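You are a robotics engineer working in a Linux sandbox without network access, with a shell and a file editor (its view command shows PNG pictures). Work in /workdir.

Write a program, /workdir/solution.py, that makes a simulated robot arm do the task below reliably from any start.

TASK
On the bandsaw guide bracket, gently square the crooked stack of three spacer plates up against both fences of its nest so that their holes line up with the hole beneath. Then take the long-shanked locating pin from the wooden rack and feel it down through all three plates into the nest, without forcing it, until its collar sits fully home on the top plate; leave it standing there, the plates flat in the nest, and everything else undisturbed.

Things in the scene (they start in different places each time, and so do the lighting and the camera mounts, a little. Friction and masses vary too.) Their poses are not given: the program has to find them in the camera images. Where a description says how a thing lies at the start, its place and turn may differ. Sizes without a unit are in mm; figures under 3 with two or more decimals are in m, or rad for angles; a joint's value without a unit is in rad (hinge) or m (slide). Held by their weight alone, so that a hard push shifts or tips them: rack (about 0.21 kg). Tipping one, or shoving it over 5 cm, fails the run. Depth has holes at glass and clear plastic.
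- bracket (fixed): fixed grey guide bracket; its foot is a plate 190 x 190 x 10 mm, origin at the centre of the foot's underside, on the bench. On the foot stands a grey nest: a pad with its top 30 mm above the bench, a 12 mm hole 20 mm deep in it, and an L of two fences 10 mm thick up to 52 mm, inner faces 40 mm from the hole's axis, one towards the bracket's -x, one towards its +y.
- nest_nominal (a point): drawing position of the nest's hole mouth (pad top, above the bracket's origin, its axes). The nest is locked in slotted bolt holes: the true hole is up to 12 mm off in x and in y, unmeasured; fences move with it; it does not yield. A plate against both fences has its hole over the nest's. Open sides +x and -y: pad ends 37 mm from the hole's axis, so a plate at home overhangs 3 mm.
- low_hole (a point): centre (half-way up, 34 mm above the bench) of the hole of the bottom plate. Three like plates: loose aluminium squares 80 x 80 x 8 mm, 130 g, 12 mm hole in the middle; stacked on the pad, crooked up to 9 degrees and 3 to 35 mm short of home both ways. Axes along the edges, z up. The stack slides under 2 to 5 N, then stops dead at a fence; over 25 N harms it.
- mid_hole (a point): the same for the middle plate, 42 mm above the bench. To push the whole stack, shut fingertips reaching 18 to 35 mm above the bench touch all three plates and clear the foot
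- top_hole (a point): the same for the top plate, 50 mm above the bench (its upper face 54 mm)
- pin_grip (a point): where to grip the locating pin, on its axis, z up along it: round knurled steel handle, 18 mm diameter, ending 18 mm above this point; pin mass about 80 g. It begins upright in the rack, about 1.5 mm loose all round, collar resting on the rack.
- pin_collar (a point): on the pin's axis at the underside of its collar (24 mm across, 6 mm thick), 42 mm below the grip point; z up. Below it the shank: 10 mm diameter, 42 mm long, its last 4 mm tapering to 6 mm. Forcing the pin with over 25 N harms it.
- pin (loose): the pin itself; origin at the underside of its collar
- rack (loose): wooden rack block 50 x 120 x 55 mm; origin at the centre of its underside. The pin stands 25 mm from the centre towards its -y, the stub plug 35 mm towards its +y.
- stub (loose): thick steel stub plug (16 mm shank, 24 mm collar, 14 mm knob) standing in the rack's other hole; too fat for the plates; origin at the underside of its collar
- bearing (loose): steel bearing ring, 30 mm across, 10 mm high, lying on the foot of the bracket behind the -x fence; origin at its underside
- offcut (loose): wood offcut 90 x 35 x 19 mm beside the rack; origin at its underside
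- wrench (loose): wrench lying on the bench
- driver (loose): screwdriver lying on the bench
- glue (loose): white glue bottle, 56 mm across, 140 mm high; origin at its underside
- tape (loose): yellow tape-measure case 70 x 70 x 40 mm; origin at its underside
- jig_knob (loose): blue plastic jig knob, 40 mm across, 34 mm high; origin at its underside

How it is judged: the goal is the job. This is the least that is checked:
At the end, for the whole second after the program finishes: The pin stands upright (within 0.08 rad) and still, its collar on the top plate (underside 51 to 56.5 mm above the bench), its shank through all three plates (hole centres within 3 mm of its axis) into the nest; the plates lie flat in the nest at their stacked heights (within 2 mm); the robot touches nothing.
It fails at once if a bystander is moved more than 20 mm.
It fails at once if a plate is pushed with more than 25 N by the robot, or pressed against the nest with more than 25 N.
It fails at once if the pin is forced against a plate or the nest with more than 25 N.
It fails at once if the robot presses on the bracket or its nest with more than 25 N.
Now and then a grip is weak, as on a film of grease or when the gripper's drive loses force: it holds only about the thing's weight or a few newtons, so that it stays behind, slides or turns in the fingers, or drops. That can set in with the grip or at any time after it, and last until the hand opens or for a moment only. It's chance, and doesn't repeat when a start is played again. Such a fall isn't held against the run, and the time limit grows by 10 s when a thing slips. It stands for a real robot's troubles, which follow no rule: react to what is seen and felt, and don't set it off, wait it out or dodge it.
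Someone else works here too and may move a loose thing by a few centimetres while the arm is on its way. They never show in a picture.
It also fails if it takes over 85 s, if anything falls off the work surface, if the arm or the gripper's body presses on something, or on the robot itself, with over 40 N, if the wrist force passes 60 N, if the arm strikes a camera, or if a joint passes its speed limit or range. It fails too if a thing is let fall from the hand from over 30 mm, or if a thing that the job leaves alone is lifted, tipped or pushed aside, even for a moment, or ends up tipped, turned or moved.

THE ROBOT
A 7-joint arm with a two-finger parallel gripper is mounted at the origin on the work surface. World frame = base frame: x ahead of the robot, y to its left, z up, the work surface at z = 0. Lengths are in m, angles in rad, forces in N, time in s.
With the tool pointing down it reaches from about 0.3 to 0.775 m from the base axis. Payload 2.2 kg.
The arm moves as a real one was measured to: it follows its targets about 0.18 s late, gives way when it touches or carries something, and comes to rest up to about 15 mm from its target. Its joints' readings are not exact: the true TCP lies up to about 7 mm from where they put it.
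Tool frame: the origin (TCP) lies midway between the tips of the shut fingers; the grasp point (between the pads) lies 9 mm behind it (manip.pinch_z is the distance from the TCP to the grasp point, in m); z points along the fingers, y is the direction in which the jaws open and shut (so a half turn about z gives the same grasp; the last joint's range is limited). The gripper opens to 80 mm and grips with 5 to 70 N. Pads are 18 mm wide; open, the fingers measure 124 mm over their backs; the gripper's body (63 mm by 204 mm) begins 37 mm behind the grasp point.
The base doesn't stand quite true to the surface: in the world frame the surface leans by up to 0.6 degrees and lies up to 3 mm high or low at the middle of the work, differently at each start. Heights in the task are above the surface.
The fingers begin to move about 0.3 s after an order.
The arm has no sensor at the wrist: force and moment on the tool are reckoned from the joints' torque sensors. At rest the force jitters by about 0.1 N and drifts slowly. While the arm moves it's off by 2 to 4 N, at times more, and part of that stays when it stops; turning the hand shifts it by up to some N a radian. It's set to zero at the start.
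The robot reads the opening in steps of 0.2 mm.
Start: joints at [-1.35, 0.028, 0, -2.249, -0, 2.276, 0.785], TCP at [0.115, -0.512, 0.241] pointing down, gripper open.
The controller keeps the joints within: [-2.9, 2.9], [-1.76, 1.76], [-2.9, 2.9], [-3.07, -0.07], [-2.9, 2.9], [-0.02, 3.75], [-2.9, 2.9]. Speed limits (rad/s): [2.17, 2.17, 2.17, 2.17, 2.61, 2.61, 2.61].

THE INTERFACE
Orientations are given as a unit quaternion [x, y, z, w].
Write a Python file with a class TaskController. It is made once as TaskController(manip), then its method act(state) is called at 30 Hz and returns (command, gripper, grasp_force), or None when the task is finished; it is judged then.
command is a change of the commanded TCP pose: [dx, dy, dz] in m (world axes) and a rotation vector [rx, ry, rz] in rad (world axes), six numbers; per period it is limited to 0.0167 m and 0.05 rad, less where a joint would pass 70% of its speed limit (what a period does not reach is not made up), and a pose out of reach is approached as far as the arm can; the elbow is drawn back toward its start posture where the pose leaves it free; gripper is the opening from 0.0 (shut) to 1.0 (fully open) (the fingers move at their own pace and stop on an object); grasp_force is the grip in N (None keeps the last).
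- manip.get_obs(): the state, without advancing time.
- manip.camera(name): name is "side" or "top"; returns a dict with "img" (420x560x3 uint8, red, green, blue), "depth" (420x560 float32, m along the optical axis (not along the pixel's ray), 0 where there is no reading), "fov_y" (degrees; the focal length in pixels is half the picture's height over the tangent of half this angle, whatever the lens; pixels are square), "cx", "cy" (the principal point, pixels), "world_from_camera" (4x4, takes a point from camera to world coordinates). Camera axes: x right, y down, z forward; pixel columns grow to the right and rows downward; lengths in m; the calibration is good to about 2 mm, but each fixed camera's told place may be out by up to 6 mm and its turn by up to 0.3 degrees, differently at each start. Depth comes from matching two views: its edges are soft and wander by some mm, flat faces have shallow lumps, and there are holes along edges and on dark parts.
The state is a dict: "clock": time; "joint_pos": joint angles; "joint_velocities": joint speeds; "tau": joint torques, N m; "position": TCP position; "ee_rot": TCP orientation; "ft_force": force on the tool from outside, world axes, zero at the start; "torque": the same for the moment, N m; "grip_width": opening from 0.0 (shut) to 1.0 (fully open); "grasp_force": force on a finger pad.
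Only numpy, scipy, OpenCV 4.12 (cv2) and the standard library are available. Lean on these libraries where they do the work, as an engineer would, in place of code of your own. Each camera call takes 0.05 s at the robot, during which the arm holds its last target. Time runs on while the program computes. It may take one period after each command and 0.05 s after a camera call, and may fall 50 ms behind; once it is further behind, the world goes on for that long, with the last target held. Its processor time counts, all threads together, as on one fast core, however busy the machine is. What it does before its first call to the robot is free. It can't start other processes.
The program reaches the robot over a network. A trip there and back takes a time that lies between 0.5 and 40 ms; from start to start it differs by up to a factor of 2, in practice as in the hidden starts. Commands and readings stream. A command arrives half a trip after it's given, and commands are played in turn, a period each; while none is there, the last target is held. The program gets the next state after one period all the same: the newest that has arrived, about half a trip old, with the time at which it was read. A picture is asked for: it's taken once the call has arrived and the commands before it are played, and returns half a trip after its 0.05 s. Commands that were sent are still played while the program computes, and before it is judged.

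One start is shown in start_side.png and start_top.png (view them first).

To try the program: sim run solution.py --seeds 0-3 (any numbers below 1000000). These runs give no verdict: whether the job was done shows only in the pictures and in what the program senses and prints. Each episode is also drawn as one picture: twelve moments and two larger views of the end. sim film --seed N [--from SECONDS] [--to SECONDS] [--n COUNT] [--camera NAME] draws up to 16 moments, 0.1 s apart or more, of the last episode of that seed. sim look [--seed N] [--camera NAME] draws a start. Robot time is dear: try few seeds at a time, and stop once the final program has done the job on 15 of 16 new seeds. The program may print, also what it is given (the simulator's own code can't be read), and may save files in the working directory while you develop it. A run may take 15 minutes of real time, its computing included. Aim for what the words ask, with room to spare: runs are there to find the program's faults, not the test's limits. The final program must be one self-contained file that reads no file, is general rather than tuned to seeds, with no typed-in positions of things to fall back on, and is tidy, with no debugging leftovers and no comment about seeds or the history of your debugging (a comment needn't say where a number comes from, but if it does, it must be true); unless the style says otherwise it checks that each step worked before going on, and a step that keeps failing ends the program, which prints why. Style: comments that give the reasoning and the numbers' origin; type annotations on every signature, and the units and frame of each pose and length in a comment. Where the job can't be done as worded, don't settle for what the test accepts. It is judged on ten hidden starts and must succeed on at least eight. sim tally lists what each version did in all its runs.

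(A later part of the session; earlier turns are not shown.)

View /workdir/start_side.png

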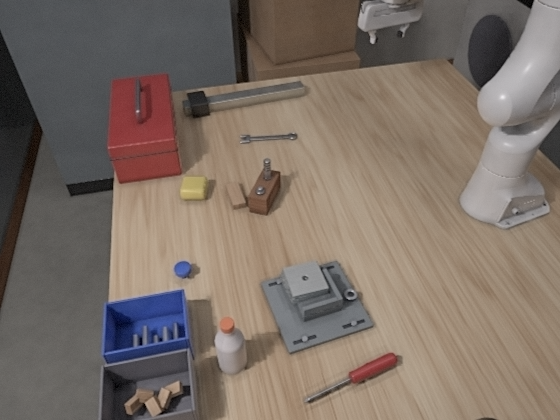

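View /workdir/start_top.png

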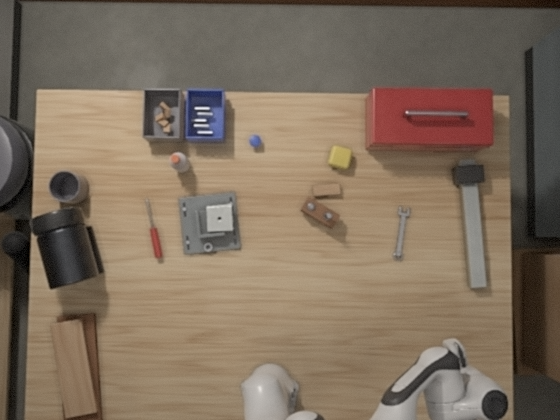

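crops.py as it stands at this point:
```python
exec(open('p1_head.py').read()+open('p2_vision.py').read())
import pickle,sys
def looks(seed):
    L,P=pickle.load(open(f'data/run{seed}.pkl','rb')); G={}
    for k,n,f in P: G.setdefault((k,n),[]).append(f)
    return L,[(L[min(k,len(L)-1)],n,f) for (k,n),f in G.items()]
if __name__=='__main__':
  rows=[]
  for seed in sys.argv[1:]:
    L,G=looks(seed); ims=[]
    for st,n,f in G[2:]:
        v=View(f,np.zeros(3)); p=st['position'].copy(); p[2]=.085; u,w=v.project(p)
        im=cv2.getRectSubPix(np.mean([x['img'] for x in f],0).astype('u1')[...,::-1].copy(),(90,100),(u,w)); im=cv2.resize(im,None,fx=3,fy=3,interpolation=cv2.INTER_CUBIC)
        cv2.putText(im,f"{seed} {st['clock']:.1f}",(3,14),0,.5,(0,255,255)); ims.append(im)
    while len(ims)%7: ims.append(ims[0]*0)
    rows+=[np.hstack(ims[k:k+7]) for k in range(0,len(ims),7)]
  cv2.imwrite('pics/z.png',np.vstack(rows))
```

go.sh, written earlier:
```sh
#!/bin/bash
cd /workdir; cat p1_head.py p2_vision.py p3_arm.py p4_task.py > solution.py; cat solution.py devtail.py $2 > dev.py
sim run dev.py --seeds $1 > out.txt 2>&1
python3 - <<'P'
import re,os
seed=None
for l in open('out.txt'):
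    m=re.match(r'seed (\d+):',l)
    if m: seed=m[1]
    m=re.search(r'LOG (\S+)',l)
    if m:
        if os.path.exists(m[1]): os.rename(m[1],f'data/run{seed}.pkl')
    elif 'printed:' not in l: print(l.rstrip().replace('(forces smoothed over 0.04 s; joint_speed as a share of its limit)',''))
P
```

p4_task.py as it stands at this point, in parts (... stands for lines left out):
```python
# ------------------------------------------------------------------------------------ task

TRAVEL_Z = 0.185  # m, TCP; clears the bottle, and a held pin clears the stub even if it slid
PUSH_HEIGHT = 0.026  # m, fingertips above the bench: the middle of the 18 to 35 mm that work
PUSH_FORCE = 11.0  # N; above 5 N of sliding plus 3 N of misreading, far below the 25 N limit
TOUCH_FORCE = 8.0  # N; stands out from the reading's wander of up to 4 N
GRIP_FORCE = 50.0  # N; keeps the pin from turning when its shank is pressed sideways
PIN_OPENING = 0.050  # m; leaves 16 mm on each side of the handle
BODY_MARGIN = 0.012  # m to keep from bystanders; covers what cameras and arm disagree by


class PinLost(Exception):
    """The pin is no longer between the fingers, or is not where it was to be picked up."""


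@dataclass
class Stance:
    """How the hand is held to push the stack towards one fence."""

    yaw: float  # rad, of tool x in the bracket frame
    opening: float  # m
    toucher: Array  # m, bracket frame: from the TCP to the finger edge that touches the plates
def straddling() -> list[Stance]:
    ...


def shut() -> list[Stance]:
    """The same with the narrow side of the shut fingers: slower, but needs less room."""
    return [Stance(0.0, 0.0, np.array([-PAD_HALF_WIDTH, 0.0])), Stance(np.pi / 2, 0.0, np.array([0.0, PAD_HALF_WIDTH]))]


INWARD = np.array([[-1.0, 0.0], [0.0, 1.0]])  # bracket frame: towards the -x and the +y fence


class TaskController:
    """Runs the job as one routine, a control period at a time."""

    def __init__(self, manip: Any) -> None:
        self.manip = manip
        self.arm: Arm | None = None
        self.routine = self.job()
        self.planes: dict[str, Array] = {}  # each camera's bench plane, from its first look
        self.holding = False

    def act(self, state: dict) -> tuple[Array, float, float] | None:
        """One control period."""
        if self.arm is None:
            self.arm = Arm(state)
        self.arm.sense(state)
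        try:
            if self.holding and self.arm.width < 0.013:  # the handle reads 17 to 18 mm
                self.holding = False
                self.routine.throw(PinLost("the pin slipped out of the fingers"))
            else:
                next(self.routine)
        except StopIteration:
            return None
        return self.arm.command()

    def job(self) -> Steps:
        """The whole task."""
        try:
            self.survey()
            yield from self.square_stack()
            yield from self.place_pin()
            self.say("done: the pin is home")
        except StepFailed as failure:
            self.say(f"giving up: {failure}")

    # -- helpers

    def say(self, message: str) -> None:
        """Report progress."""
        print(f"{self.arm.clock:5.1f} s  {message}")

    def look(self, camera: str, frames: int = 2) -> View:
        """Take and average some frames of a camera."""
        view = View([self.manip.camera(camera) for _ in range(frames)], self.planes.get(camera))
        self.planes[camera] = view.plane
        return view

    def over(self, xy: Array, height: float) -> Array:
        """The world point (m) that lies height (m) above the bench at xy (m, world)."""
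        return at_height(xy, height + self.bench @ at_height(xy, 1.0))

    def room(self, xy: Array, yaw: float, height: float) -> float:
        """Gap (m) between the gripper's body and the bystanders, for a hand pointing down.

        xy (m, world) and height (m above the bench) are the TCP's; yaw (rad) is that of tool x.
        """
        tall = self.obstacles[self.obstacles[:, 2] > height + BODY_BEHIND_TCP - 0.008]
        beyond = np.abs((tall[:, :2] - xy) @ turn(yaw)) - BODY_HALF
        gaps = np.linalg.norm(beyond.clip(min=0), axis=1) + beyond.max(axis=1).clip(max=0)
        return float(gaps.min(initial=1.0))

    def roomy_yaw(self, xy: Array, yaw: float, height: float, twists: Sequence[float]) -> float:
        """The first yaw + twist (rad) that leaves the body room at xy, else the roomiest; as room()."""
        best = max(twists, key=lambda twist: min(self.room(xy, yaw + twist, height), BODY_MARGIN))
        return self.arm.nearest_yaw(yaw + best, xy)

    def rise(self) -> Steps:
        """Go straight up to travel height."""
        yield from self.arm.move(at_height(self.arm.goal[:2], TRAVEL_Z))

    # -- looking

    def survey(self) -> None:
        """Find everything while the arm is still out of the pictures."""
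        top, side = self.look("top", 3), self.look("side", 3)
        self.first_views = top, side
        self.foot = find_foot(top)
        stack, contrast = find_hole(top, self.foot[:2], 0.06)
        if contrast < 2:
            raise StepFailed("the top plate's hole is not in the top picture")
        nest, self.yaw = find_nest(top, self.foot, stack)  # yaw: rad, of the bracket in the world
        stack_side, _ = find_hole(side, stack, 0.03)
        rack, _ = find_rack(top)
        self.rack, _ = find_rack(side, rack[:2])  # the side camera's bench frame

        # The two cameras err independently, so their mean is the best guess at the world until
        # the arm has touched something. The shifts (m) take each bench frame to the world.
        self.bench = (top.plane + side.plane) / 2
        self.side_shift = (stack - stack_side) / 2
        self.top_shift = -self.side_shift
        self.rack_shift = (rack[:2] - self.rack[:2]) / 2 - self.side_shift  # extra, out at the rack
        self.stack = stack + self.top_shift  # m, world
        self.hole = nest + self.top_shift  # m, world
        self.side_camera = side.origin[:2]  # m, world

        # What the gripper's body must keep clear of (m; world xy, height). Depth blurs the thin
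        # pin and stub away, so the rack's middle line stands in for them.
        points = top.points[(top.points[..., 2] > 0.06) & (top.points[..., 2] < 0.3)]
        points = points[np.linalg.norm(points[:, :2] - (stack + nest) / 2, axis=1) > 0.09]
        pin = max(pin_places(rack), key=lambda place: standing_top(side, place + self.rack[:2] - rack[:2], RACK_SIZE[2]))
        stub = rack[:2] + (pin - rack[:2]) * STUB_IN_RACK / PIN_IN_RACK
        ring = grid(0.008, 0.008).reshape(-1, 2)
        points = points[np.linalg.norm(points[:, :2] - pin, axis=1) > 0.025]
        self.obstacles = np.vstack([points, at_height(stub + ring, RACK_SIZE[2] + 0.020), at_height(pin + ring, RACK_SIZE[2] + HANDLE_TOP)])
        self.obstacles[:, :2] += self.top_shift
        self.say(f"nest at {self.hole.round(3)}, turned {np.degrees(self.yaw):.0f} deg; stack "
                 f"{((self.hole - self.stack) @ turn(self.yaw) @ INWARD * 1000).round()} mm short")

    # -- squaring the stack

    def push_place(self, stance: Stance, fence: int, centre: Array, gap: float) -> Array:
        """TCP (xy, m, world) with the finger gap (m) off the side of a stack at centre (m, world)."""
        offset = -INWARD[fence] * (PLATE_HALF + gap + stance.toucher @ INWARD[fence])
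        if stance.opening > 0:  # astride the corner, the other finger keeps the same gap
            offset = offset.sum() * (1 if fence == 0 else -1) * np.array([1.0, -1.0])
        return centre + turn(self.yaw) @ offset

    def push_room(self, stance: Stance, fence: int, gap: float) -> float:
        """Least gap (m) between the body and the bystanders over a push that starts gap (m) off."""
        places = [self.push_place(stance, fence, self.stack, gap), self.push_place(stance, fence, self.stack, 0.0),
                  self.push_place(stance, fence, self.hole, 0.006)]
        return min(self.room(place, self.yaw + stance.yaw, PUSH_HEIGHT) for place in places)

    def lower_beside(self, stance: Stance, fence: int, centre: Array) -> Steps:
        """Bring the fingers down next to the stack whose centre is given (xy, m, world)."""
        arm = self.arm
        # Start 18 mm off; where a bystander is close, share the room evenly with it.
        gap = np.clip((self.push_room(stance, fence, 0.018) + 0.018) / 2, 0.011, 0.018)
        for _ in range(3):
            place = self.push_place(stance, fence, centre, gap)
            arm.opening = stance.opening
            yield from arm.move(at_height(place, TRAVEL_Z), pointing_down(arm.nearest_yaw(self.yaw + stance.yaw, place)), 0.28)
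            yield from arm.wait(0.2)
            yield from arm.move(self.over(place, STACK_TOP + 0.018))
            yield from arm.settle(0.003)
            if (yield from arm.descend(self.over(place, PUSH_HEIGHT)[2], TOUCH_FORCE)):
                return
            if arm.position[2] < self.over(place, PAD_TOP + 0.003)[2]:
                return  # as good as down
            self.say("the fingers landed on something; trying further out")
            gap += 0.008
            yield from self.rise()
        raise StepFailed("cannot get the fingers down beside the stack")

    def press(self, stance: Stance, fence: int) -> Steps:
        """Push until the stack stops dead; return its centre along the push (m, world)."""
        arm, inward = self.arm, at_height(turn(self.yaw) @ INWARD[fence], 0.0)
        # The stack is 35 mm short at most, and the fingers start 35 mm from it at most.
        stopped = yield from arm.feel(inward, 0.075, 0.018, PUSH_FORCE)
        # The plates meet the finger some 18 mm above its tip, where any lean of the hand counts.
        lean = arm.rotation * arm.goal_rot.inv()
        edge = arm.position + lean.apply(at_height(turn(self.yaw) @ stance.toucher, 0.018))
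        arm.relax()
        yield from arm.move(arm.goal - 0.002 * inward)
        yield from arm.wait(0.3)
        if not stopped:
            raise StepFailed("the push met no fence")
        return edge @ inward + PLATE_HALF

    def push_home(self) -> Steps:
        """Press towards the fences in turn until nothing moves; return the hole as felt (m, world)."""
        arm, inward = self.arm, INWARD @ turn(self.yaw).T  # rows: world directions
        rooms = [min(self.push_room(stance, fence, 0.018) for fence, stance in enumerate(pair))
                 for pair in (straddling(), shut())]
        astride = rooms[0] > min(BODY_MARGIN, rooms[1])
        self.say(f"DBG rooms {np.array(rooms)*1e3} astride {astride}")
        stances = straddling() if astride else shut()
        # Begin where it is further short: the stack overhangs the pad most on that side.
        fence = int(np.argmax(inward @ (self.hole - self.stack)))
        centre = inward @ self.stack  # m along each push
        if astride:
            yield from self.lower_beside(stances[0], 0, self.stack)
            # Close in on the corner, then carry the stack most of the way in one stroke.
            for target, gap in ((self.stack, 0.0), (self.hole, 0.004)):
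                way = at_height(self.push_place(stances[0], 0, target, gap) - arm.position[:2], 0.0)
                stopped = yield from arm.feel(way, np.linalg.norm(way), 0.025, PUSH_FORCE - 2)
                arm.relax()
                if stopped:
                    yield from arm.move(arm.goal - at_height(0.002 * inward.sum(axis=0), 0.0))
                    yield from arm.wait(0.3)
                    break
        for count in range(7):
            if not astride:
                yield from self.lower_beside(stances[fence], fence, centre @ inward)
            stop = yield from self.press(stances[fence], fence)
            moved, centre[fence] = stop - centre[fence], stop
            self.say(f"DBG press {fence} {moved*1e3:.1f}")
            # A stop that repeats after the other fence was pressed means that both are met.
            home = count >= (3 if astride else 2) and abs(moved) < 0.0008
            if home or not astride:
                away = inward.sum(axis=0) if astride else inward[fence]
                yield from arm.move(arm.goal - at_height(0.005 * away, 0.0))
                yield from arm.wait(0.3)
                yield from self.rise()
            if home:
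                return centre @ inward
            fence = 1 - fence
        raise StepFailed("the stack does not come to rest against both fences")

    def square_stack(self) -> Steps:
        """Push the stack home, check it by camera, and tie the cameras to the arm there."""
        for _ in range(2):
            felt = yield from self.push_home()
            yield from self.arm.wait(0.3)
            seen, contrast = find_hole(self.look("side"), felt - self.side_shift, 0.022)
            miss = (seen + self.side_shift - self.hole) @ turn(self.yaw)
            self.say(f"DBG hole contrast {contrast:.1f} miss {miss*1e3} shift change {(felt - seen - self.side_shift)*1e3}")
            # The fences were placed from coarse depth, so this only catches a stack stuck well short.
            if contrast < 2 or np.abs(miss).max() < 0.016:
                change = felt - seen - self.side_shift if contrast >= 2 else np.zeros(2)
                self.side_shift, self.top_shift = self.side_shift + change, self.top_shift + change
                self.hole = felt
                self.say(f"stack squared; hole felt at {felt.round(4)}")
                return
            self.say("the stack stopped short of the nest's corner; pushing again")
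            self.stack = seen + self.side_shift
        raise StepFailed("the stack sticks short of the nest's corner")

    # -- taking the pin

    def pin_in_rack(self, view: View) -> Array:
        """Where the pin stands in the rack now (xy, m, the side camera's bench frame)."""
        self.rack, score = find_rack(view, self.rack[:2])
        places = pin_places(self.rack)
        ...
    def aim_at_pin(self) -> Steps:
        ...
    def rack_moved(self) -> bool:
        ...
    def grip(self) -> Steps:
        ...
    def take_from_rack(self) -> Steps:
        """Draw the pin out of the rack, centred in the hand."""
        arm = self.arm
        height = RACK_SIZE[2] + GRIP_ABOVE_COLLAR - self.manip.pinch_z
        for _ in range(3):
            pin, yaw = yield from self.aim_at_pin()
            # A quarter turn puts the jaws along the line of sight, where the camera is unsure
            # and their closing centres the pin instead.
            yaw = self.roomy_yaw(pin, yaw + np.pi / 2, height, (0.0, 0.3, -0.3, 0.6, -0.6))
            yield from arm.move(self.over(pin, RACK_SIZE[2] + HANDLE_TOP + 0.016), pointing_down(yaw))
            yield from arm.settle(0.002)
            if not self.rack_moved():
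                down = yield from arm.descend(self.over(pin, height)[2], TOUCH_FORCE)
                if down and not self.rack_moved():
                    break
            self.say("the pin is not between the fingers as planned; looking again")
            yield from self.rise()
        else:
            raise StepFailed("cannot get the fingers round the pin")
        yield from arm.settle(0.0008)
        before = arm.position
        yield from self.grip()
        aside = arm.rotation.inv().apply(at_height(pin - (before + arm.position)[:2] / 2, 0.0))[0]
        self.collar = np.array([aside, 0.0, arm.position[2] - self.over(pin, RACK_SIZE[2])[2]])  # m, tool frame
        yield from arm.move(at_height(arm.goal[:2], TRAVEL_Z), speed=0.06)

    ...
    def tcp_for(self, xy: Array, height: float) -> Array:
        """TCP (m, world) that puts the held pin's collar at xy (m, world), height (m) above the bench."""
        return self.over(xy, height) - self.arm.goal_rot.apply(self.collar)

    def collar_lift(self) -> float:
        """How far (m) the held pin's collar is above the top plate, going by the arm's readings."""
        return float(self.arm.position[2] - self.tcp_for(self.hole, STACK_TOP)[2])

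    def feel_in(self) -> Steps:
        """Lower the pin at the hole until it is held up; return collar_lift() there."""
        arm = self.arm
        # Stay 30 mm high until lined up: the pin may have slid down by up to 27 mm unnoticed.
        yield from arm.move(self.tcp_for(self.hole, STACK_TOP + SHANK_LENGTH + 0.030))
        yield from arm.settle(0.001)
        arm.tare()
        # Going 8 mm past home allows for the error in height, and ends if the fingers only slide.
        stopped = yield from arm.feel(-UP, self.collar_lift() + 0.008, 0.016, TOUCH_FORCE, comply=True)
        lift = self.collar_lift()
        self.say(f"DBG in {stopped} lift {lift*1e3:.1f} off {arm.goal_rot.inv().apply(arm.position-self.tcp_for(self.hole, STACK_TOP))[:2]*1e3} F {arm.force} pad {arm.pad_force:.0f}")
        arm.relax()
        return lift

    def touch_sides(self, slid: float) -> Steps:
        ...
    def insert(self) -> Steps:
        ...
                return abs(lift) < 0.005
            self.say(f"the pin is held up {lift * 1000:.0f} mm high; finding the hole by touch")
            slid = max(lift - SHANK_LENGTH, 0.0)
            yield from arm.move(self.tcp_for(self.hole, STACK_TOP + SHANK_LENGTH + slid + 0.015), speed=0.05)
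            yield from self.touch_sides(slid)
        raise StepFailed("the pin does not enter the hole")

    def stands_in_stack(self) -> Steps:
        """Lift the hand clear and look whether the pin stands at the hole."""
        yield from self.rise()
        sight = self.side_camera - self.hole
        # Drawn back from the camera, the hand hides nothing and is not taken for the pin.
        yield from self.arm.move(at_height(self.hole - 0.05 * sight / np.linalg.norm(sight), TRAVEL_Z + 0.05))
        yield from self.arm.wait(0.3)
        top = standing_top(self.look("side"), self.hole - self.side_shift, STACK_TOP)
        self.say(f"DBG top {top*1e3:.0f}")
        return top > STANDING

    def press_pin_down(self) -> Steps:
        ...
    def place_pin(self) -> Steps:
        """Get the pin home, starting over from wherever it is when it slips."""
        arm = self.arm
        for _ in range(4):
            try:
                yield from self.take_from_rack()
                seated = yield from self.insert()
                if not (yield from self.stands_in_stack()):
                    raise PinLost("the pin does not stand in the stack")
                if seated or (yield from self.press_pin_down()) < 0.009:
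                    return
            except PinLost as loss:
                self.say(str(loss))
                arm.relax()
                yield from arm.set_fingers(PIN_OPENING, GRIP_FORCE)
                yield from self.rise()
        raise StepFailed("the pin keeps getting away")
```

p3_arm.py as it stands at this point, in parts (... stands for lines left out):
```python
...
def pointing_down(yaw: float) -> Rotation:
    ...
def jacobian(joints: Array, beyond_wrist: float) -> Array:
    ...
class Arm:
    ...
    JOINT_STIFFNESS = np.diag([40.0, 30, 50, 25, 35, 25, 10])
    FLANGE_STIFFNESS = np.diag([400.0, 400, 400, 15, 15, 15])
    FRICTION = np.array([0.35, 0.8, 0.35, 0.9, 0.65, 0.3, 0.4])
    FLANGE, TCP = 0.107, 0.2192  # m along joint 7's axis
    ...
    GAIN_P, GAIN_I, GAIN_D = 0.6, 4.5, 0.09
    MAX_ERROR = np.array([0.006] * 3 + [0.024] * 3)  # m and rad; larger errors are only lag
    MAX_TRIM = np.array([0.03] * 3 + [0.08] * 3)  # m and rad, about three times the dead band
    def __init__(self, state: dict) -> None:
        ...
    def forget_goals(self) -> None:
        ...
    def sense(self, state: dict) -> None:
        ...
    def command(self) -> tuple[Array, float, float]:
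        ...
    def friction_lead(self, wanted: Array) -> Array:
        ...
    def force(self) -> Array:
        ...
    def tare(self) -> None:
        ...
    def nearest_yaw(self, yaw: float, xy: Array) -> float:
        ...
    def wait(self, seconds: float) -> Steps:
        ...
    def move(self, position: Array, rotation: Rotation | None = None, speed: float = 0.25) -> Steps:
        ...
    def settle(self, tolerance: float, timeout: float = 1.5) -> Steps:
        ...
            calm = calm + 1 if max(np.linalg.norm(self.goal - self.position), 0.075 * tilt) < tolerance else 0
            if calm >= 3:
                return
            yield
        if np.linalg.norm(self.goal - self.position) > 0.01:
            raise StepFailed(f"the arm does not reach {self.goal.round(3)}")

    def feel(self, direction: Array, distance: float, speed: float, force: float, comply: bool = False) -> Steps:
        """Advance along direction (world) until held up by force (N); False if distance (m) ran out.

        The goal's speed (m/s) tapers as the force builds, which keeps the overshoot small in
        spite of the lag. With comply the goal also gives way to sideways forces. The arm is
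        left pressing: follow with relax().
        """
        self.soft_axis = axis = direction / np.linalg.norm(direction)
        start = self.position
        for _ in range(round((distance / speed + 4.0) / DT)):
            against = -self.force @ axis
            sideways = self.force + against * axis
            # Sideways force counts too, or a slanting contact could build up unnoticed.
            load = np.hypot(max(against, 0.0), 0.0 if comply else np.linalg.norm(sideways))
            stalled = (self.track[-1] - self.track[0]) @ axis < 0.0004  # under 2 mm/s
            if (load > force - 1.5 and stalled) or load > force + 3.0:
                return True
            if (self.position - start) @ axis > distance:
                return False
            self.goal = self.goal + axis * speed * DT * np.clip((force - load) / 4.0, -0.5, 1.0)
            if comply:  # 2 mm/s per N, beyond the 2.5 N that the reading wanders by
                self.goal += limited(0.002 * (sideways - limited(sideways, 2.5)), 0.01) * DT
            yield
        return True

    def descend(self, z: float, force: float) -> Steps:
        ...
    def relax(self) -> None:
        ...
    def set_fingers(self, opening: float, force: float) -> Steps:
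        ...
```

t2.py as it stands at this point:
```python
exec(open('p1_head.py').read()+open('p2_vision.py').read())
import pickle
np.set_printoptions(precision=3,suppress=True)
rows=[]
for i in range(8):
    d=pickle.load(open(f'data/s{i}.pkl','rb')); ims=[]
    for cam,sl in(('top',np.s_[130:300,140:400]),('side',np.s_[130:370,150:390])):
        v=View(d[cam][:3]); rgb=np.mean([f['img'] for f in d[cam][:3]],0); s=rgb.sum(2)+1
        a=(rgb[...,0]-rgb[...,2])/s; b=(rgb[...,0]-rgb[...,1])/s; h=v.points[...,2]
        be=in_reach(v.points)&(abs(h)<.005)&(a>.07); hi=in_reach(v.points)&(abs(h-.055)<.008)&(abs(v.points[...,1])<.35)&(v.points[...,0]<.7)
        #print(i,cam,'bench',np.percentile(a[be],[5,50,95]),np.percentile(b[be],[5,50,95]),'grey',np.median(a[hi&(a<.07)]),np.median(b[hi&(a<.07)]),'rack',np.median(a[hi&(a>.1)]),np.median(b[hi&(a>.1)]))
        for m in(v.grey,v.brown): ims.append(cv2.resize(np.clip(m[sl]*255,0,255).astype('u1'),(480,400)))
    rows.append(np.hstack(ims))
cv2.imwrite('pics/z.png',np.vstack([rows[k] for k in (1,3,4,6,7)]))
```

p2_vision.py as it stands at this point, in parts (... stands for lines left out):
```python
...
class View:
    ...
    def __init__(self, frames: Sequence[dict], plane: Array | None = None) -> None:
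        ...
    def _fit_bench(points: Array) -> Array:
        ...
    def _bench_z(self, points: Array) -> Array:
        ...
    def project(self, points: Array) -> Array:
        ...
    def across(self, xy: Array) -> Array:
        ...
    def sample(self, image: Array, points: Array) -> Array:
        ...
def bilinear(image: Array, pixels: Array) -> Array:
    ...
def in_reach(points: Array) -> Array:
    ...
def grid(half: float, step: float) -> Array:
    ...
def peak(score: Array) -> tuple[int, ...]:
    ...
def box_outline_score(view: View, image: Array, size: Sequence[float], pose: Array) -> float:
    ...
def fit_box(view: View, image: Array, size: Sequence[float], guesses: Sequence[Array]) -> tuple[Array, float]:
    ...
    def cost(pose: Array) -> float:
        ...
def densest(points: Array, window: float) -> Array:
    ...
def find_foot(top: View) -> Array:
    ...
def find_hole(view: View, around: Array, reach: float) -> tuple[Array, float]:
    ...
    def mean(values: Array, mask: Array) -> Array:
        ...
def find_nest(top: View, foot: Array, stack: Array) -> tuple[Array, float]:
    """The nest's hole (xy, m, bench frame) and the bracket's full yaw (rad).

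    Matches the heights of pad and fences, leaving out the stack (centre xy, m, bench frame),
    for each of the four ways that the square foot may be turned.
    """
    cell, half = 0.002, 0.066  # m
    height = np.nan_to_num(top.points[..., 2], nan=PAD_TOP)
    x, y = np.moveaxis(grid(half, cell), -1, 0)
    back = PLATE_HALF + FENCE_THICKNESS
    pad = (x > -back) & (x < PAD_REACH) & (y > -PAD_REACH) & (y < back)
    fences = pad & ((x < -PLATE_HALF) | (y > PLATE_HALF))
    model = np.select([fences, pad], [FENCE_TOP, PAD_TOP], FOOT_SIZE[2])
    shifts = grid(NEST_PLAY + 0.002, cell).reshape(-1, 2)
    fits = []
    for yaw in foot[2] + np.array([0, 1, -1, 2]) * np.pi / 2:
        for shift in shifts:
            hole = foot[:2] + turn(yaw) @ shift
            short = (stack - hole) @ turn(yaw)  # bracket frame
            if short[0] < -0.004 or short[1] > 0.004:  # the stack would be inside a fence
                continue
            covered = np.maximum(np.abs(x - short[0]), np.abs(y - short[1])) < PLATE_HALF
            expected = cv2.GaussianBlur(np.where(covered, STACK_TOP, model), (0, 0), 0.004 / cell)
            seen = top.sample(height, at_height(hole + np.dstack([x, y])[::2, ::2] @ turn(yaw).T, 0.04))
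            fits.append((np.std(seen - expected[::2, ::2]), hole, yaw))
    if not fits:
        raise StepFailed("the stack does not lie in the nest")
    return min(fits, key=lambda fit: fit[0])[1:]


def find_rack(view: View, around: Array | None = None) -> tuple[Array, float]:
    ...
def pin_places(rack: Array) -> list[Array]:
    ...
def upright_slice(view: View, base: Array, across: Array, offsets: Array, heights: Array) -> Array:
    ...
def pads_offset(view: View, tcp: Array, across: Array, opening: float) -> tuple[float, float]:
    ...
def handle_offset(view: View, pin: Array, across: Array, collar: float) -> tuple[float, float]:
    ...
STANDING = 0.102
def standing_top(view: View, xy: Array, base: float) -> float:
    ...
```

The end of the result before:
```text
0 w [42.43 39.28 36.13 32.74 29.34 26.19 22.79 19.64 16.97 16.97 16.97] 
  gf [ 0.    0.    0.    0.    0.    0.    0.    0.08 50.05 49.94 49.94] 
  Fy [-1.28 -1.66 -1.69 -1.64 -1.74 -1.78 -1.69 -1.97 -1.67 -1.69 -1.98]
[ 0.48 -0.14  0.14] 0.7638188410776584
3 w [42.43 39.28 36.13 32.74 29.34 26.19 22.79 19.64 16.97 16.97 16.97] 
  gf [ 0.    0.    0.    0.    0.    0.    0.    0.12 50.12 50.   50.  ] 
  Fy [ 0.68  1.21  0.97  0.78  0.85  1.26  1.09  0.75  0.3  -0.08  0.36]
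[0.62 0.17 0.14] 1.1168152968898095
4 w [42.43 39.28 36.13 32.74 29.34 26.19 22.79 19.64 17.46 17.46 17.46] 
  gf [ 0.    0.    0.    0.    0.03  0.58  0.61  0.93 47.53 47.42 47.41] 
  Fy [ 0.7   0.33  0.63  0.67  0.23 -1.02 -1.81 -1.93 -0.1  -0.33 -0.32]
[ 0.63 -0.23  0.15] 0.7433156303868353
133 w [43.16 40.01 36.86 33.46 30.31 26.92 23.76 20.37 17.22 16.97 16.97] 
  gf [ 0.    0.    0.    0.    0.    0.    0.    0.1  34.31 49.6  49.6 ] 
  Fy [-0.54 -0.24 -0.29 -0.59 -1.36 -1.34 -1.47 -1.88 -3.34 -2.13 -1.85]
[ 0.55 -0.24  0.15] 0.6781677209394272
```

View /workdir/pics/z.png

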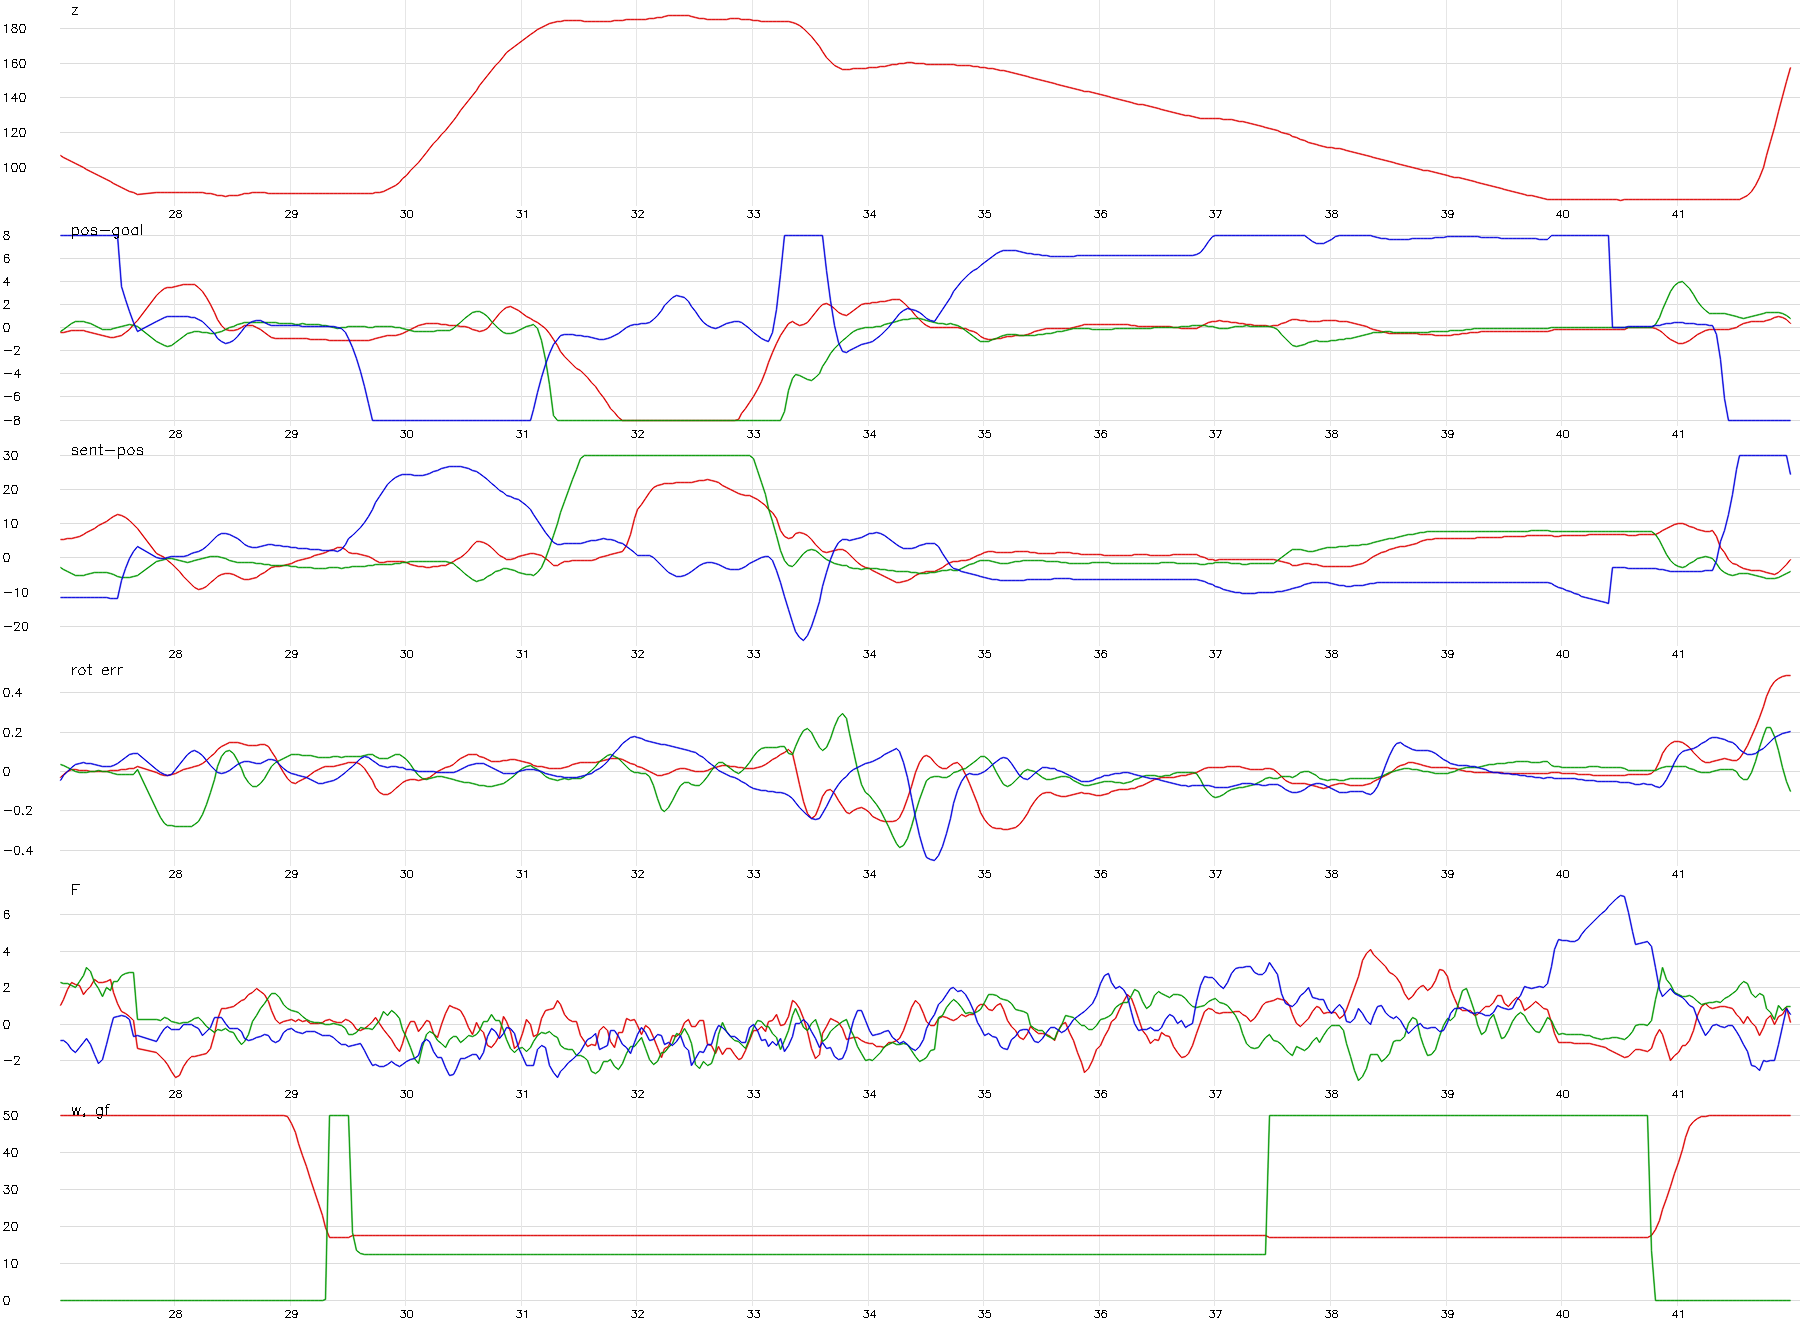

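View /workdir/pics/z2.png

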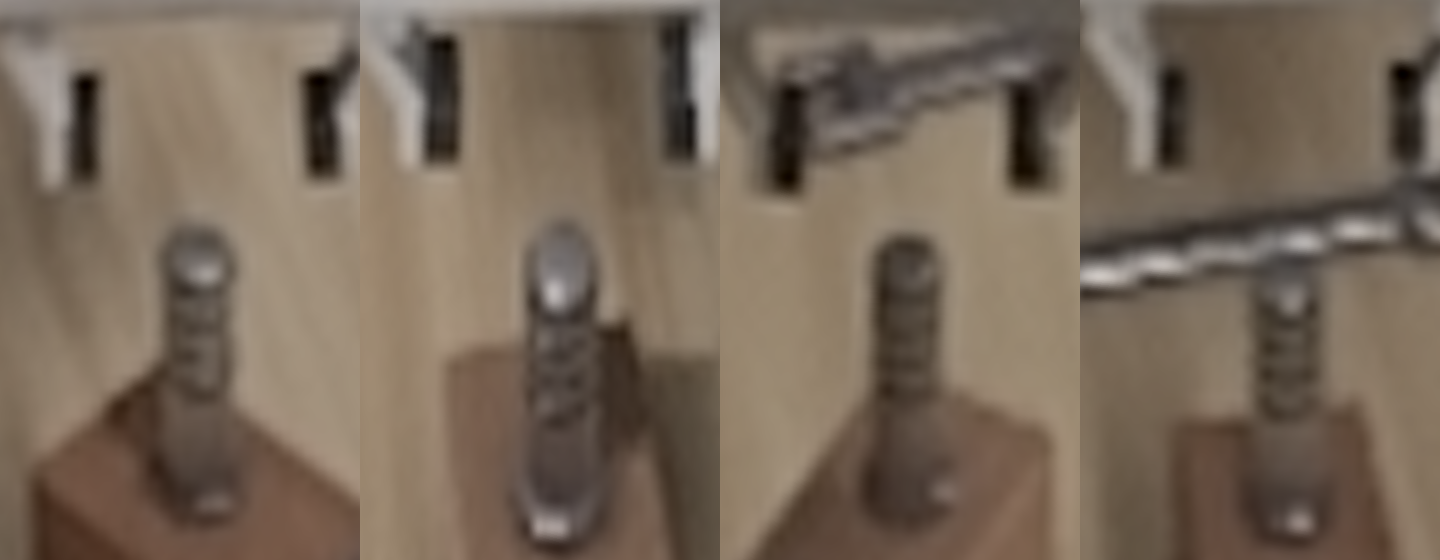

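```bash
cd /workdir; python3 - <<'E'
s=open('p4_task.py').read()
a=s.index("@dataclass"); b=s.index("class TaskController")
s=s[:a].rstrip()+"\n\n\n"+s[b:]
s=s.replace("""

class PinLost""","""INWARD = np.array([[-1.0, 0.0], [0.0, 1.0]])  # bracket frame: towards the -x and the +y fence
# Where to try the pin, in mm across the pads and along the jaws. The taper catches 3 mm, so
# the spots are 4 mm apart; they reach further across the pads, which do not centre the pin.
SEARCH = ((0, 0), (4, 0), (-4, 0), (2, 3.5), (-2, -3.5), (-2, 3.5), (2, -3.5), (8, 0), (-8, 0), (12, 0), (-12, 0))


class PinLost""",1)
s=s.replace("# N; keeps the pin from turning when its shank is pressed sideways","# N; firm, so that the pin does not turn when its tip meets a hole's rim")
a=s.index("    # -- squaring the stack"); b=s.index("    # -- taking the pin")
s=s[:a]+'''    # -- squaring the stack

    def push_pose(self, fence: int, centre: Array, gap: float) -> tuple[Array, float]:
        """TCP (xy, m, world) and yaw (rad) with the fingers gap (m) off a stack at centre (m, world).

        The shut fingers push with their narrow side, the only one that is flat over the
        height of all three plates.
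        """
        place = centre - turn(self.yaw) @ INWARD[fence] * (PLATE_HALF + PAD_HALF_WIDTH + gap)
        return place, self.arm.nearest_yaw(self.yaw + fence * np.pi / 2, place)

    def touch_top(self, fence: int) -> Steps:
        """Set the bench's height by touching the top plate, the hand turned ready for fence.

        Readings and cameras together can be 8 mm out in height, half the range that pushes well.
        """
        arm = self.arm
        arm.opening = 0.0
        spot = self.stack + turn(self.yaw) @ INWARD.sum(axis=0) * 0.018  # over the pad: no tipping
        yield from arm.move(at_height(spot, TRAVEL_Z), pointing_down(self.push_pose(fence, self.stack, 0.0)[1]), 0.28)
        yield from arm.wait(0.2)
        yield from arm.move(self.over(spot, STACK_TOP + 0.020))
        yield from arm.settle(0.003)
        arm.tare()
        if not (yield from arm.feel(-UP, 0.036, 0.02, TOUCH_FORCE - 1)):
            raise StepFailed("the fingers did not meet the top plate")
        self.say(f"DBG height {(arm.position[2] - self.over(spot, STACK_TOP)[2])*1e3:.1f}")
        self.bench[2] += arm.position[2] - self.over(spot, STACK_TOP)[2]
        arm.relax()

    def lower_beside(self, fence: int, centre: Array, gap: float) -> Steps:
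        """Hop over the stack (centre xy, m, world) and come down gap (m) off the side facing fence."""
        arm, hop = self.arm, STACK_TOP + 0.012
        # Where a bystander is close, share the room evenly between it and the stack.
        gap = min(gap, max((self.room(*self.push_pose(fence, centre, gap), PUSH_HEIGHT) + gap) / 2, 0.011))
        for _ in range(3):
            place, yaw = self.push_pose(fence, centre, gap)
            sweep = min(self.room(spot, angle, hop) for spot in (arm.goal[:2], place) for angle in np.arange(0, np.pi, 0.3))
            height = hop if sweep > BODY_MARGIN else TRAVEL_Z
            self.say(f"DBG gap {gap*1e3:.0f} room {self.room(place, yaw, PUSH_HEIGHT)*1e3:.0f} sweep {sweep*1e3:.0f}")
            yield from arm.move(self.over(arm.goal[:2], height))
            yield from arm.wait(0.2)
            yield from arm.move(self.over(place, height), pointing_down(yaw))
            yield from arm.move(self.over(place, hop))
            yield from arm.settle(0.003)
            yield from arm.descend(self.over(place, PUSH_HEIGHT)[2], TOUCH_FORCE)
            if arm.position[2] < self.over(place, PAD_TOP + 0.003)[2]:
                return
            self.say("the fingers landed on something; trying further out")
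            gap += 0.008
        raise StepFailed("cannot get the fingers down beside the stack")

    def press(self, fence: int) -> Steps:
        """Push until the stack stops dead; return its centre along the push (m, world)."""
        arm, inward = self.arm, at_height(turn(self.yaw) @ INWARD[fence], 0.0)
        # The stack is 35 mm short at most, and the fingers start less than 45 mm from it.
        stopped = yield from arm.feel(inward, 0.08, 0.02, PUSH_FORCE)
        # The plates meet the fingers some 16 mm behind the tips, where a lean of the hand counts.
        fingers = arm.position + arm.rotation.apply([0.0, 0.0, -0.016])
        arm.relax()
        yield from arm.move(arm.goal - 0.005 * inward)
        yield from arm.wait(0.3)
        if not stopped:
            raise StepFailed("the push met no fence")
        return fingers @ inward + PAD_HALF_WIDTH + PLATE_HALF

    def push_home(self, fence: int) -> Steps:
        """Press towards each fence in turn until nothing moves; return the hole as felt (m, world)."""
        inward = INWARD @ turn(self.yaw).T  # rows: world directions
        centre = inward @ self.stack  # m along each push
        for count in range(5):
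            # 20 mm allows for the cameras' error and crooked plates; once felt, a side is known.
            yield from self.lower_beside(fence, centre @ inward, 0.020 if count < 2 else 0.009)
            stop = yield from self.press(fence)
            moved, centre[fence] = stop - centre[fence], stop
            self.say(f"DBG press {fence} {moved*1e3:.1f}")
            # A stop that repeats after the other fence was pressed means that both are met.
            if count >= 2 and abs(moved) < 0.001:
                return centre @ inward
            fence = 1 - fence
        raise StepFailed("the stack does not come to rest against both fences")

    def square_stack(self) -> Steps:
        """Push the stack home, check it by camera, and tie the cameras to the arm there."""
        # Begin where it is further short: the stack overhangs the pad most on that side.
        first = int(np.argmax(INWARD @ turn(self.yaw).T @ (self.hole - self.stack)))
        yield from self.touch_top(first)
        for _ in range(2):
            felt = yield from self.push_home(first)
            yield from self.rise()
            yield from self.arm.wait(0.3)
            seen, contrast = find_hole(self.look("side"), felt - self.side_shift, 0.022)
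            miss = (seen + self.side_shift - self.hole) @ turn(self.yaw)
            self.say(f"DBG hole contrast {contrast:.1f} miss {miss*1e3} shift change {(felt - seen - self.side_shift)*1e3}")
            # The fences were placed from coarse depth, so this only catches a stack stuck well short.
            if contrast < 2 or np.abs(miss).max() < 0.016:
                change = felt - seen - self.side_shift if contrast >= 2 else np.zeros(2)
                self.side_shift, self.top_shift = self.side_shift + change, self.top_shift + change
                self.hole = felt
                self.say(f"stack squared; hole felt at {felt.round(4)}")
                return
            self.say("the stack stopped short of the nest's corner; pushing again")
            self.stack = seen + self.side_shift
        raise StepFailed("the stack sticks short of the nest's corner")

'''+s[b:]
a=s.index("    def feel_in("); b=s.index("    def stands_in_stack")
s=s[:a]+'''    def feel_in(self, spot: Array, start: float) -> Steps:
        """Lower the pin at spot (xy, m, world) from collar_lift() start (m); return where it stops."""
        arm = self.arm
        yield from arm.move(self.tcp_for(spot, STACK_TOP + start))
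        yield from arm.settle(0.001, 1.0)
        arm.tare()
        # Going 8 mm past home allows for the error in height, and ends if the fingers only slide.
        entered = self.tcp_for(spot, STACK_TOP + SHANK_LENGTH - 0.002)[2]
        stopped = yield from arm.feel(-UP, self.collar_lift() + 0.008, 0.016, TOUCH_FORCE, comply_below=entered)
        lift = self.collar_lift()
        self.say(f"DBG in {stopped} lift {lift*1e3:.1f} off {arm.goal_rot.inv().apply(arm.position-self.tcp_for(self.hole, STACK_TOP))[:2]*1e3} F {arm.force} pad {arm.pad_force:.0f}")
        arm.relax()
        return lift

    def is_caught(self) -> Steps:
        """Whether the held pin is in the hole: it then resists a nudge towards the fences."""
        arm = self.arm
        jaws = arm.goal_rot.apply([0.0, 1.0, 0.0])  # this way even a weak grip cannot turn the pin
        jaws *= np.sign(jaws[:2] @ turn(self.yaw) @ INWARD.sum(axis=0))
        back = arm.goal.copy()
        caught = yield from arm.feel(jaws, 0.007, 0.012, TOUCH_FORCE)
        arm.relax()
        self.say(f"DBG caught {caught} {(arm.position-back)*1e3}")
        yield from arm.move(back)
        yield from arm.wait(0.3)
        return caught

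    def insert(self) -> Steps:
        """Feel the held pin into the hole and let go; return whether it was felt to seat."""
        arm = self.arm
        jaws = arm.goal_rot.apply([0.0, 1.0, 0.0])[:2]
        start = SHANK_LENGTH + 0.030  # the pin may have slid down by up to 27 mm unnoticed
        for across, along in SEARCH:
            spot = self.hole + (across * turn(np.pi / 2) @ jaws + along * jaws) / 1000
            lift = yield from self.feel_in(spot, start)
            seated = abs(lift) < 0.004
            # A stop in between is a pin that slid down and is home, one that binds in the
            # hole, or one that stands on the plate and was pushed up through a weak grip.
            if seated or (lift < 0.029 and (yield from self.is_caught())):
                self.holding = False
                yield from arm.set_fingers(PIN_OPENING, GRIP_FORCE)
                return seated
            self.say(f"the pin is held up {lift * 1000:.0f} mm high; trying beside it")
            start = lift + 0.005 if lift < 0.029 else max(lift, SHANK_LENGTH) + 0.005
            yield from arm.move(at_height(arm.goal[:2], self.tcp_for(spot, STACK_TOP + start)[2]), speed=0.04)
            yield from arm.wait(0.3)
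        raise StepFailed("the pin does not enter the hole")

    def carry_over(self) -> Steps:
        """Bring the pin from the rack to above the hole, turning the hand only if it needs room."""
        heading = self.arm.goal_rot.apply([1.0, 0.0, 0.0])
        yaw = self.roomy_yaw(self.hole, np.arctan2(heading[1], heading[0]), STACK_TOP + self.collar[2],
                             (0.0, 0.5, -0.5, 1.0, -1.0, 1.5))
        yield from self.arm.move(at_height(self.hole, TRAVEL_Z), pointing_down(yaw), 0.2)

'''+s[b:]
s=s.replace("                seated = yield from self.insert()","                yield from self.carry_over()\n                seated = yield from self.insert()")
s=s.replace("yield from arm.settle(0.0008)","yield from arm.settle(0.0012, 1.0)").replace("press_pin_down()) < 0.009","press_pin_down()) < 0.005")
open('p4_task.py','w').write(s)
s=open('p3_arm.py').read()
s=s.replace("comply: bool = False","comply_below: float = 0.0").replace("""With comply the goal also gives way to sideways forces. The arm is
        left pressing: follow with relax().""","""Below the height comply_below (m, world) the goal also gives way to
        sideways forces. The arm is left pressing: follow with relax().""").replace("            against = -self.force @ axis","            comply = self.position[2] < comply_below\n            against = -self.force @ axis")
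open('p3_arm.py','w').write(s)
E
cat > t6.py <<'E'
import crops; from crops import *
src=open('p2_vision.py').read()
for name,sub in(('base',[]),('fat',[("model = np.select([fences, pad], [FENCE_TOP, PAD_TOP], FOOT_SIZE[2])","model = np.select([fences, pad], [FENCE_TOP, PAD_TOP], FOOT_SIZE[2])"),("np.where(covered, STACK_TOP, model), (0","cv2.dilate(np.where(covered, STACK_TOP, model),np.ones((3,3))), (0")]),('fat5',[("np.where(covered, STACK_TOP, model), (0","cv2.dilate(np.where(covered, STACK_TOP, model),np.ones((5,5))), (0")])):
  s=src
  for a,b in sub:s=s.replace(a,b)
  g=dict(vars(crops)); exec(s,g); o=[]
  for seed in (0,1,2,3,5,133):
    L,G=looks(seed); top=View(G[0][2]); side=View(G[1][2]); foot=find_foot(top); S=find_hole(top,foot[:2],.06)[0]; S2=find_hole(side,S,.03)[0]
    H,yaw=g['find_nest'](top,foot,S); seen=find_hole(View(G[2][2],side.plane),H+S2-S,.02)[0]+S-S2
    o.append(np.r_[(seen-H)@turn(yaw),(seen-foot[:2])@turn(yaw)]*1e3)
  print(name,np.round(o).tolist())
E
python3 t6.py; ./go.sh 3,4,6,7
```

```text
base [[1.0, -5.0, 11.0, 7.0], [3.0, -10.0, -7.0, 0.0], [9.0, -3.0, 5.0, 1.0], [5.0, -0.0, -5.0, -2.0], [5.0, -1.0, 13.0, 3.0], [2.0, -3.0, 2.0, 7.0]]
fat [[1.0, -3.0, 11.0, 7.0], [1.0, -9.0, -7.0, 1.0], [8.0, -1.0, 6.0, 1.0], [9.0, -1.0, -5.0, -3.0], [5.0, -0.0, 13.0, 2.0], [-0.0, -3.0, 2.0, 7.0]]
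fat5 [[2.0, -1.0, 12.0, 7.0], [-1.0, -9.0, -7.0, 1.0], [7.0, 1.0, 5.0, 1.0], [9.0, -1.0, -5.0, -3.0], [5.0, -0.0, 13.0, 2.0], [-2.0, -3.0, 2.0, 7.0]]
seed 3: ran (52.0 s, 0.22 s of it while the program computed)
  peaks : {'wrist_N': 9.76, 'joint_speed': 0.53}
      0.0 s  nest at [ 0.381 -0.197], turned 4 deg; stack [23. 16.] mm short
      5.3 s  DBG height -1.5
      5.3 s  DBG gap 20 room 263 sweep 206
     12.4 s  DBG press 0 19.3
     12.4 s  DBG gap 20 room 157 sweep 152
     20.0 s  DBG press 1 16.8
     20.0 s  DBG gap 9 room 273 sweep 170
     26.1 s  DBG press 0 -0.1
     27.2 s  DBG hole contrast 3.8 miss [-0.545 -1.811] shift change [4. 3.]
     27.2 s  stack squared; hole felt at [ 0.385 -0.196]
     30.0 s  DBG rack [607.326 195.345   0.847] 0.35 tops [123.  83.]
     30.0 s  DBG pads -0.2 0.73 handle -2.4 0.31
     31.0 s  DBG rack [606.842 195.963 181.116] 0.36 tops [ 85. 126.]
     31.0 s  DBG pads -0.4 0.53 handle -2.8 0.29
     33.0 s  DBG moved? [-0.465  0.159 -0.911] 0.28 0.28
     34.6 s  DBG moved? [-1.51   0.112 -2.761] 0.22 0.22
     36.4 s  DBG grip 17.0 [-0.733 -0.095  0.18 ]
     48.1 s  DBG in True lift -2.2 off [1.372 0.622] F [-0.815 -0.197  6.599] pad 50
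     50.5 s  DBG top 120
     50.5 s  done: the pin is home
seed 4: ran (51.26 s, 0.2 s of it while the program computed)
  peaks : {'wrist_N': 10.27, 'joint_speed': 0.49}
      0.0 s  nest at [0.632 0.198], turned -19 deg; stack [36. 12.] mm short
      6.5 s  DBG height 5.3
      6.5 s  DBG gap 20 room 48 sweep 10
     14.2 s  DBG press 0 22.1
     14.2 s  DBG gap 20 room 164 sweep 34
     21.1 s  DBG press 1 10.3
     21.1 s  DBG gap 9 room 19 sweep 26
     26.7 s  DBG press 0 0.0
     27.8 s  DBG hole contrast 6.0 miss [ 7.487 -5.358] shift change [7. 1.]
     27.8 s  stack squared; hole felt at [0.644 0.191]
     30.3 s  DBG rack [ 643.799 -214.032  144.051] 0.49 tops [ 79. 123.]
     30.3 s  DBG pads -4.2 0.91 handle -0.2 0.29
     31.1 s  DBG rack [ 643.57  -214.152  144.041] 0.50 tops [ 79. 116.]
     31.1 s  DBG pads -3.8 0.81 handle -0.2 0.37
     33.2 s  DBG moved? [ 0.268  0.016 -0.032] 0.50 0.50
     34.8 s  DBG moved? [-0.077 -0.401  0.069] 0.44 0.44
     36.4 s  DBG grip 17.2 [-1.047 -0.272  0.163]
     47.4 s  DBG in True lift -1.2 off [-0.491 -2.638] F [-0.916  1.412  6.605] pad 48
     49.8 s  DBG top 118
     49.8 s  done: the pin is home
seed 6: ran (49.28 s, 0.14 s of it while the program computed)
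  peaks : {'wrist_N': 10.66, 'joint_speed': 0.63}
      0.0 s  nest at [0.501 0.144], turned -6 deg; stack [21. 13.] mm short
      6.2 s  DBG height 1.8
      6.2 s  DBG gap 20 room 45 sweep 63
     13.2 s  DBG press 0 18.2
     13.2 s  DBG gap 20 room 46 sweep 62
     20.2 s  DBG press 1 11.1
     20.2 s  DBG gap 9 room 56 sweep 76
     26.1 s  DBG press 0 -0.2
     27.2 s  DBG hole contrast 8.2 miss [-2.658 -2.113] shift change [6. 0.]
     27.2 s  stack squared; hole felt at [0.504 0.142]
     29.6 s  DBG rack [578.774 -64.488 185.565] 0.45 tops [ 84. 120.]
     29.6 s  DBG pads -0.2 0.92 handle -1.0 0.38
     31.3 s  DBG rack [579.095 -64.63    5.086] 0.46 tops [127.  81.]
     31.3 s  DBG pads -0.8 1.17 handle -0.8 0.38
     33.3 s  DBG moved? [-0.136 -0.274  0.635] 0.47 0.46
     34.9 s  DBG moved? [-0.546  0.403  0.005] 0.41 0.41
     36.1 s  DBG grip 17.0 [ 0.003 -1.073  0.159]
     45.4 s  DBG in True lift 0.2 off [ 2.023 -1.495] F [1.364 1.774 6.616] pad 49
     47.8 s  DBG top 128
     47.8 s  done: the pin is home
seed 7: ran (56.74 s, 0.22 s of it while the program computed)
  peaks : {'wrist_N': 10.61, 'joint_speed': 0.5}
      0.0 s  nest at [ 0.603 -0.099], turned -12 deg; stack [20. 21.] mm short
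      5.4 s  DBG height 10.6
      5.4 s  DBG gap 20 room 114 sweep 113
     11.6 s  DBG press 1 14.6
     11.6 s  DBG gap 20 room 121 sweep 107
     19.2 s  DBG press 0 16.3
     19.2 s  DBG gap 9 room 140 sweep 128
     25.0 s  DBG press 1 0.1
     26.1 s  DBG hole contrast 9.8 miss [ 2.412 -3.539] shift change [ 1. -3.]
     26.1 s  stack squared; hole felt at [ 0.606 -0.106]
     28.6 s  DBG rack [471.899 216.829  12.623] 0.29 tops [130.  82.]
     28.6 s  DBG pads 1.2 0.90 handle -0.4 0.22
     29.7 s  DBG rack [471.724 217.085  12.534] 0.28 tops [127.  83.]
     29.7 s  DBG pads 1.8 0.89 handle -0.6 0.21
     31.8 s  DBG moved? [-0.118 -0.298 -0.793] 0.25 0.25
     33.4 s  DBG moved? [ 0.114 -0.127 -0.08 ] 0.25 0.25
     35.0 s  DBG grip 17.0 [-0.455 -0.001  0.392]
     42.6 s  DBG in True lift 40.9 off [ 0.654 -0.071] F [-2.145 -1.401  6.027] pad 49
     42.6 s  the pin is held up 41 mm high; trying beside it
     45.0 s  DBG in True lift 41.5 off [ 4.528 -0.011] F [ 1.927 -1.158  6.157] pad 49
     45.0 s  the pin is held up 41 mm high; trying beside it
     47.8 s  DBG in True lift 41.3 off [-4.139  0.073] F [-1.02   0.885  6.394] pad 49
     47.8 s  the pin is held up 41 mm high; trying beside it
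     52.8 s  DBG in True lift -0.1 off [2.113 3.462] F [-2.184 -1.539  6.546] pad 49
     55.2 s  DBG top 129
     55.2 s  done: the pin is home
seed 3 drawn, picture: /workdir/pics/film_24_3.png
seed 4 drawn, picture: /workdir/pics/film_24_4.png
seed 6 drawn, picture: /workdir/pics/film_24_6.png
seed 7 drawn, picture: /workdir/pics/film_24_7.png
4 run
```

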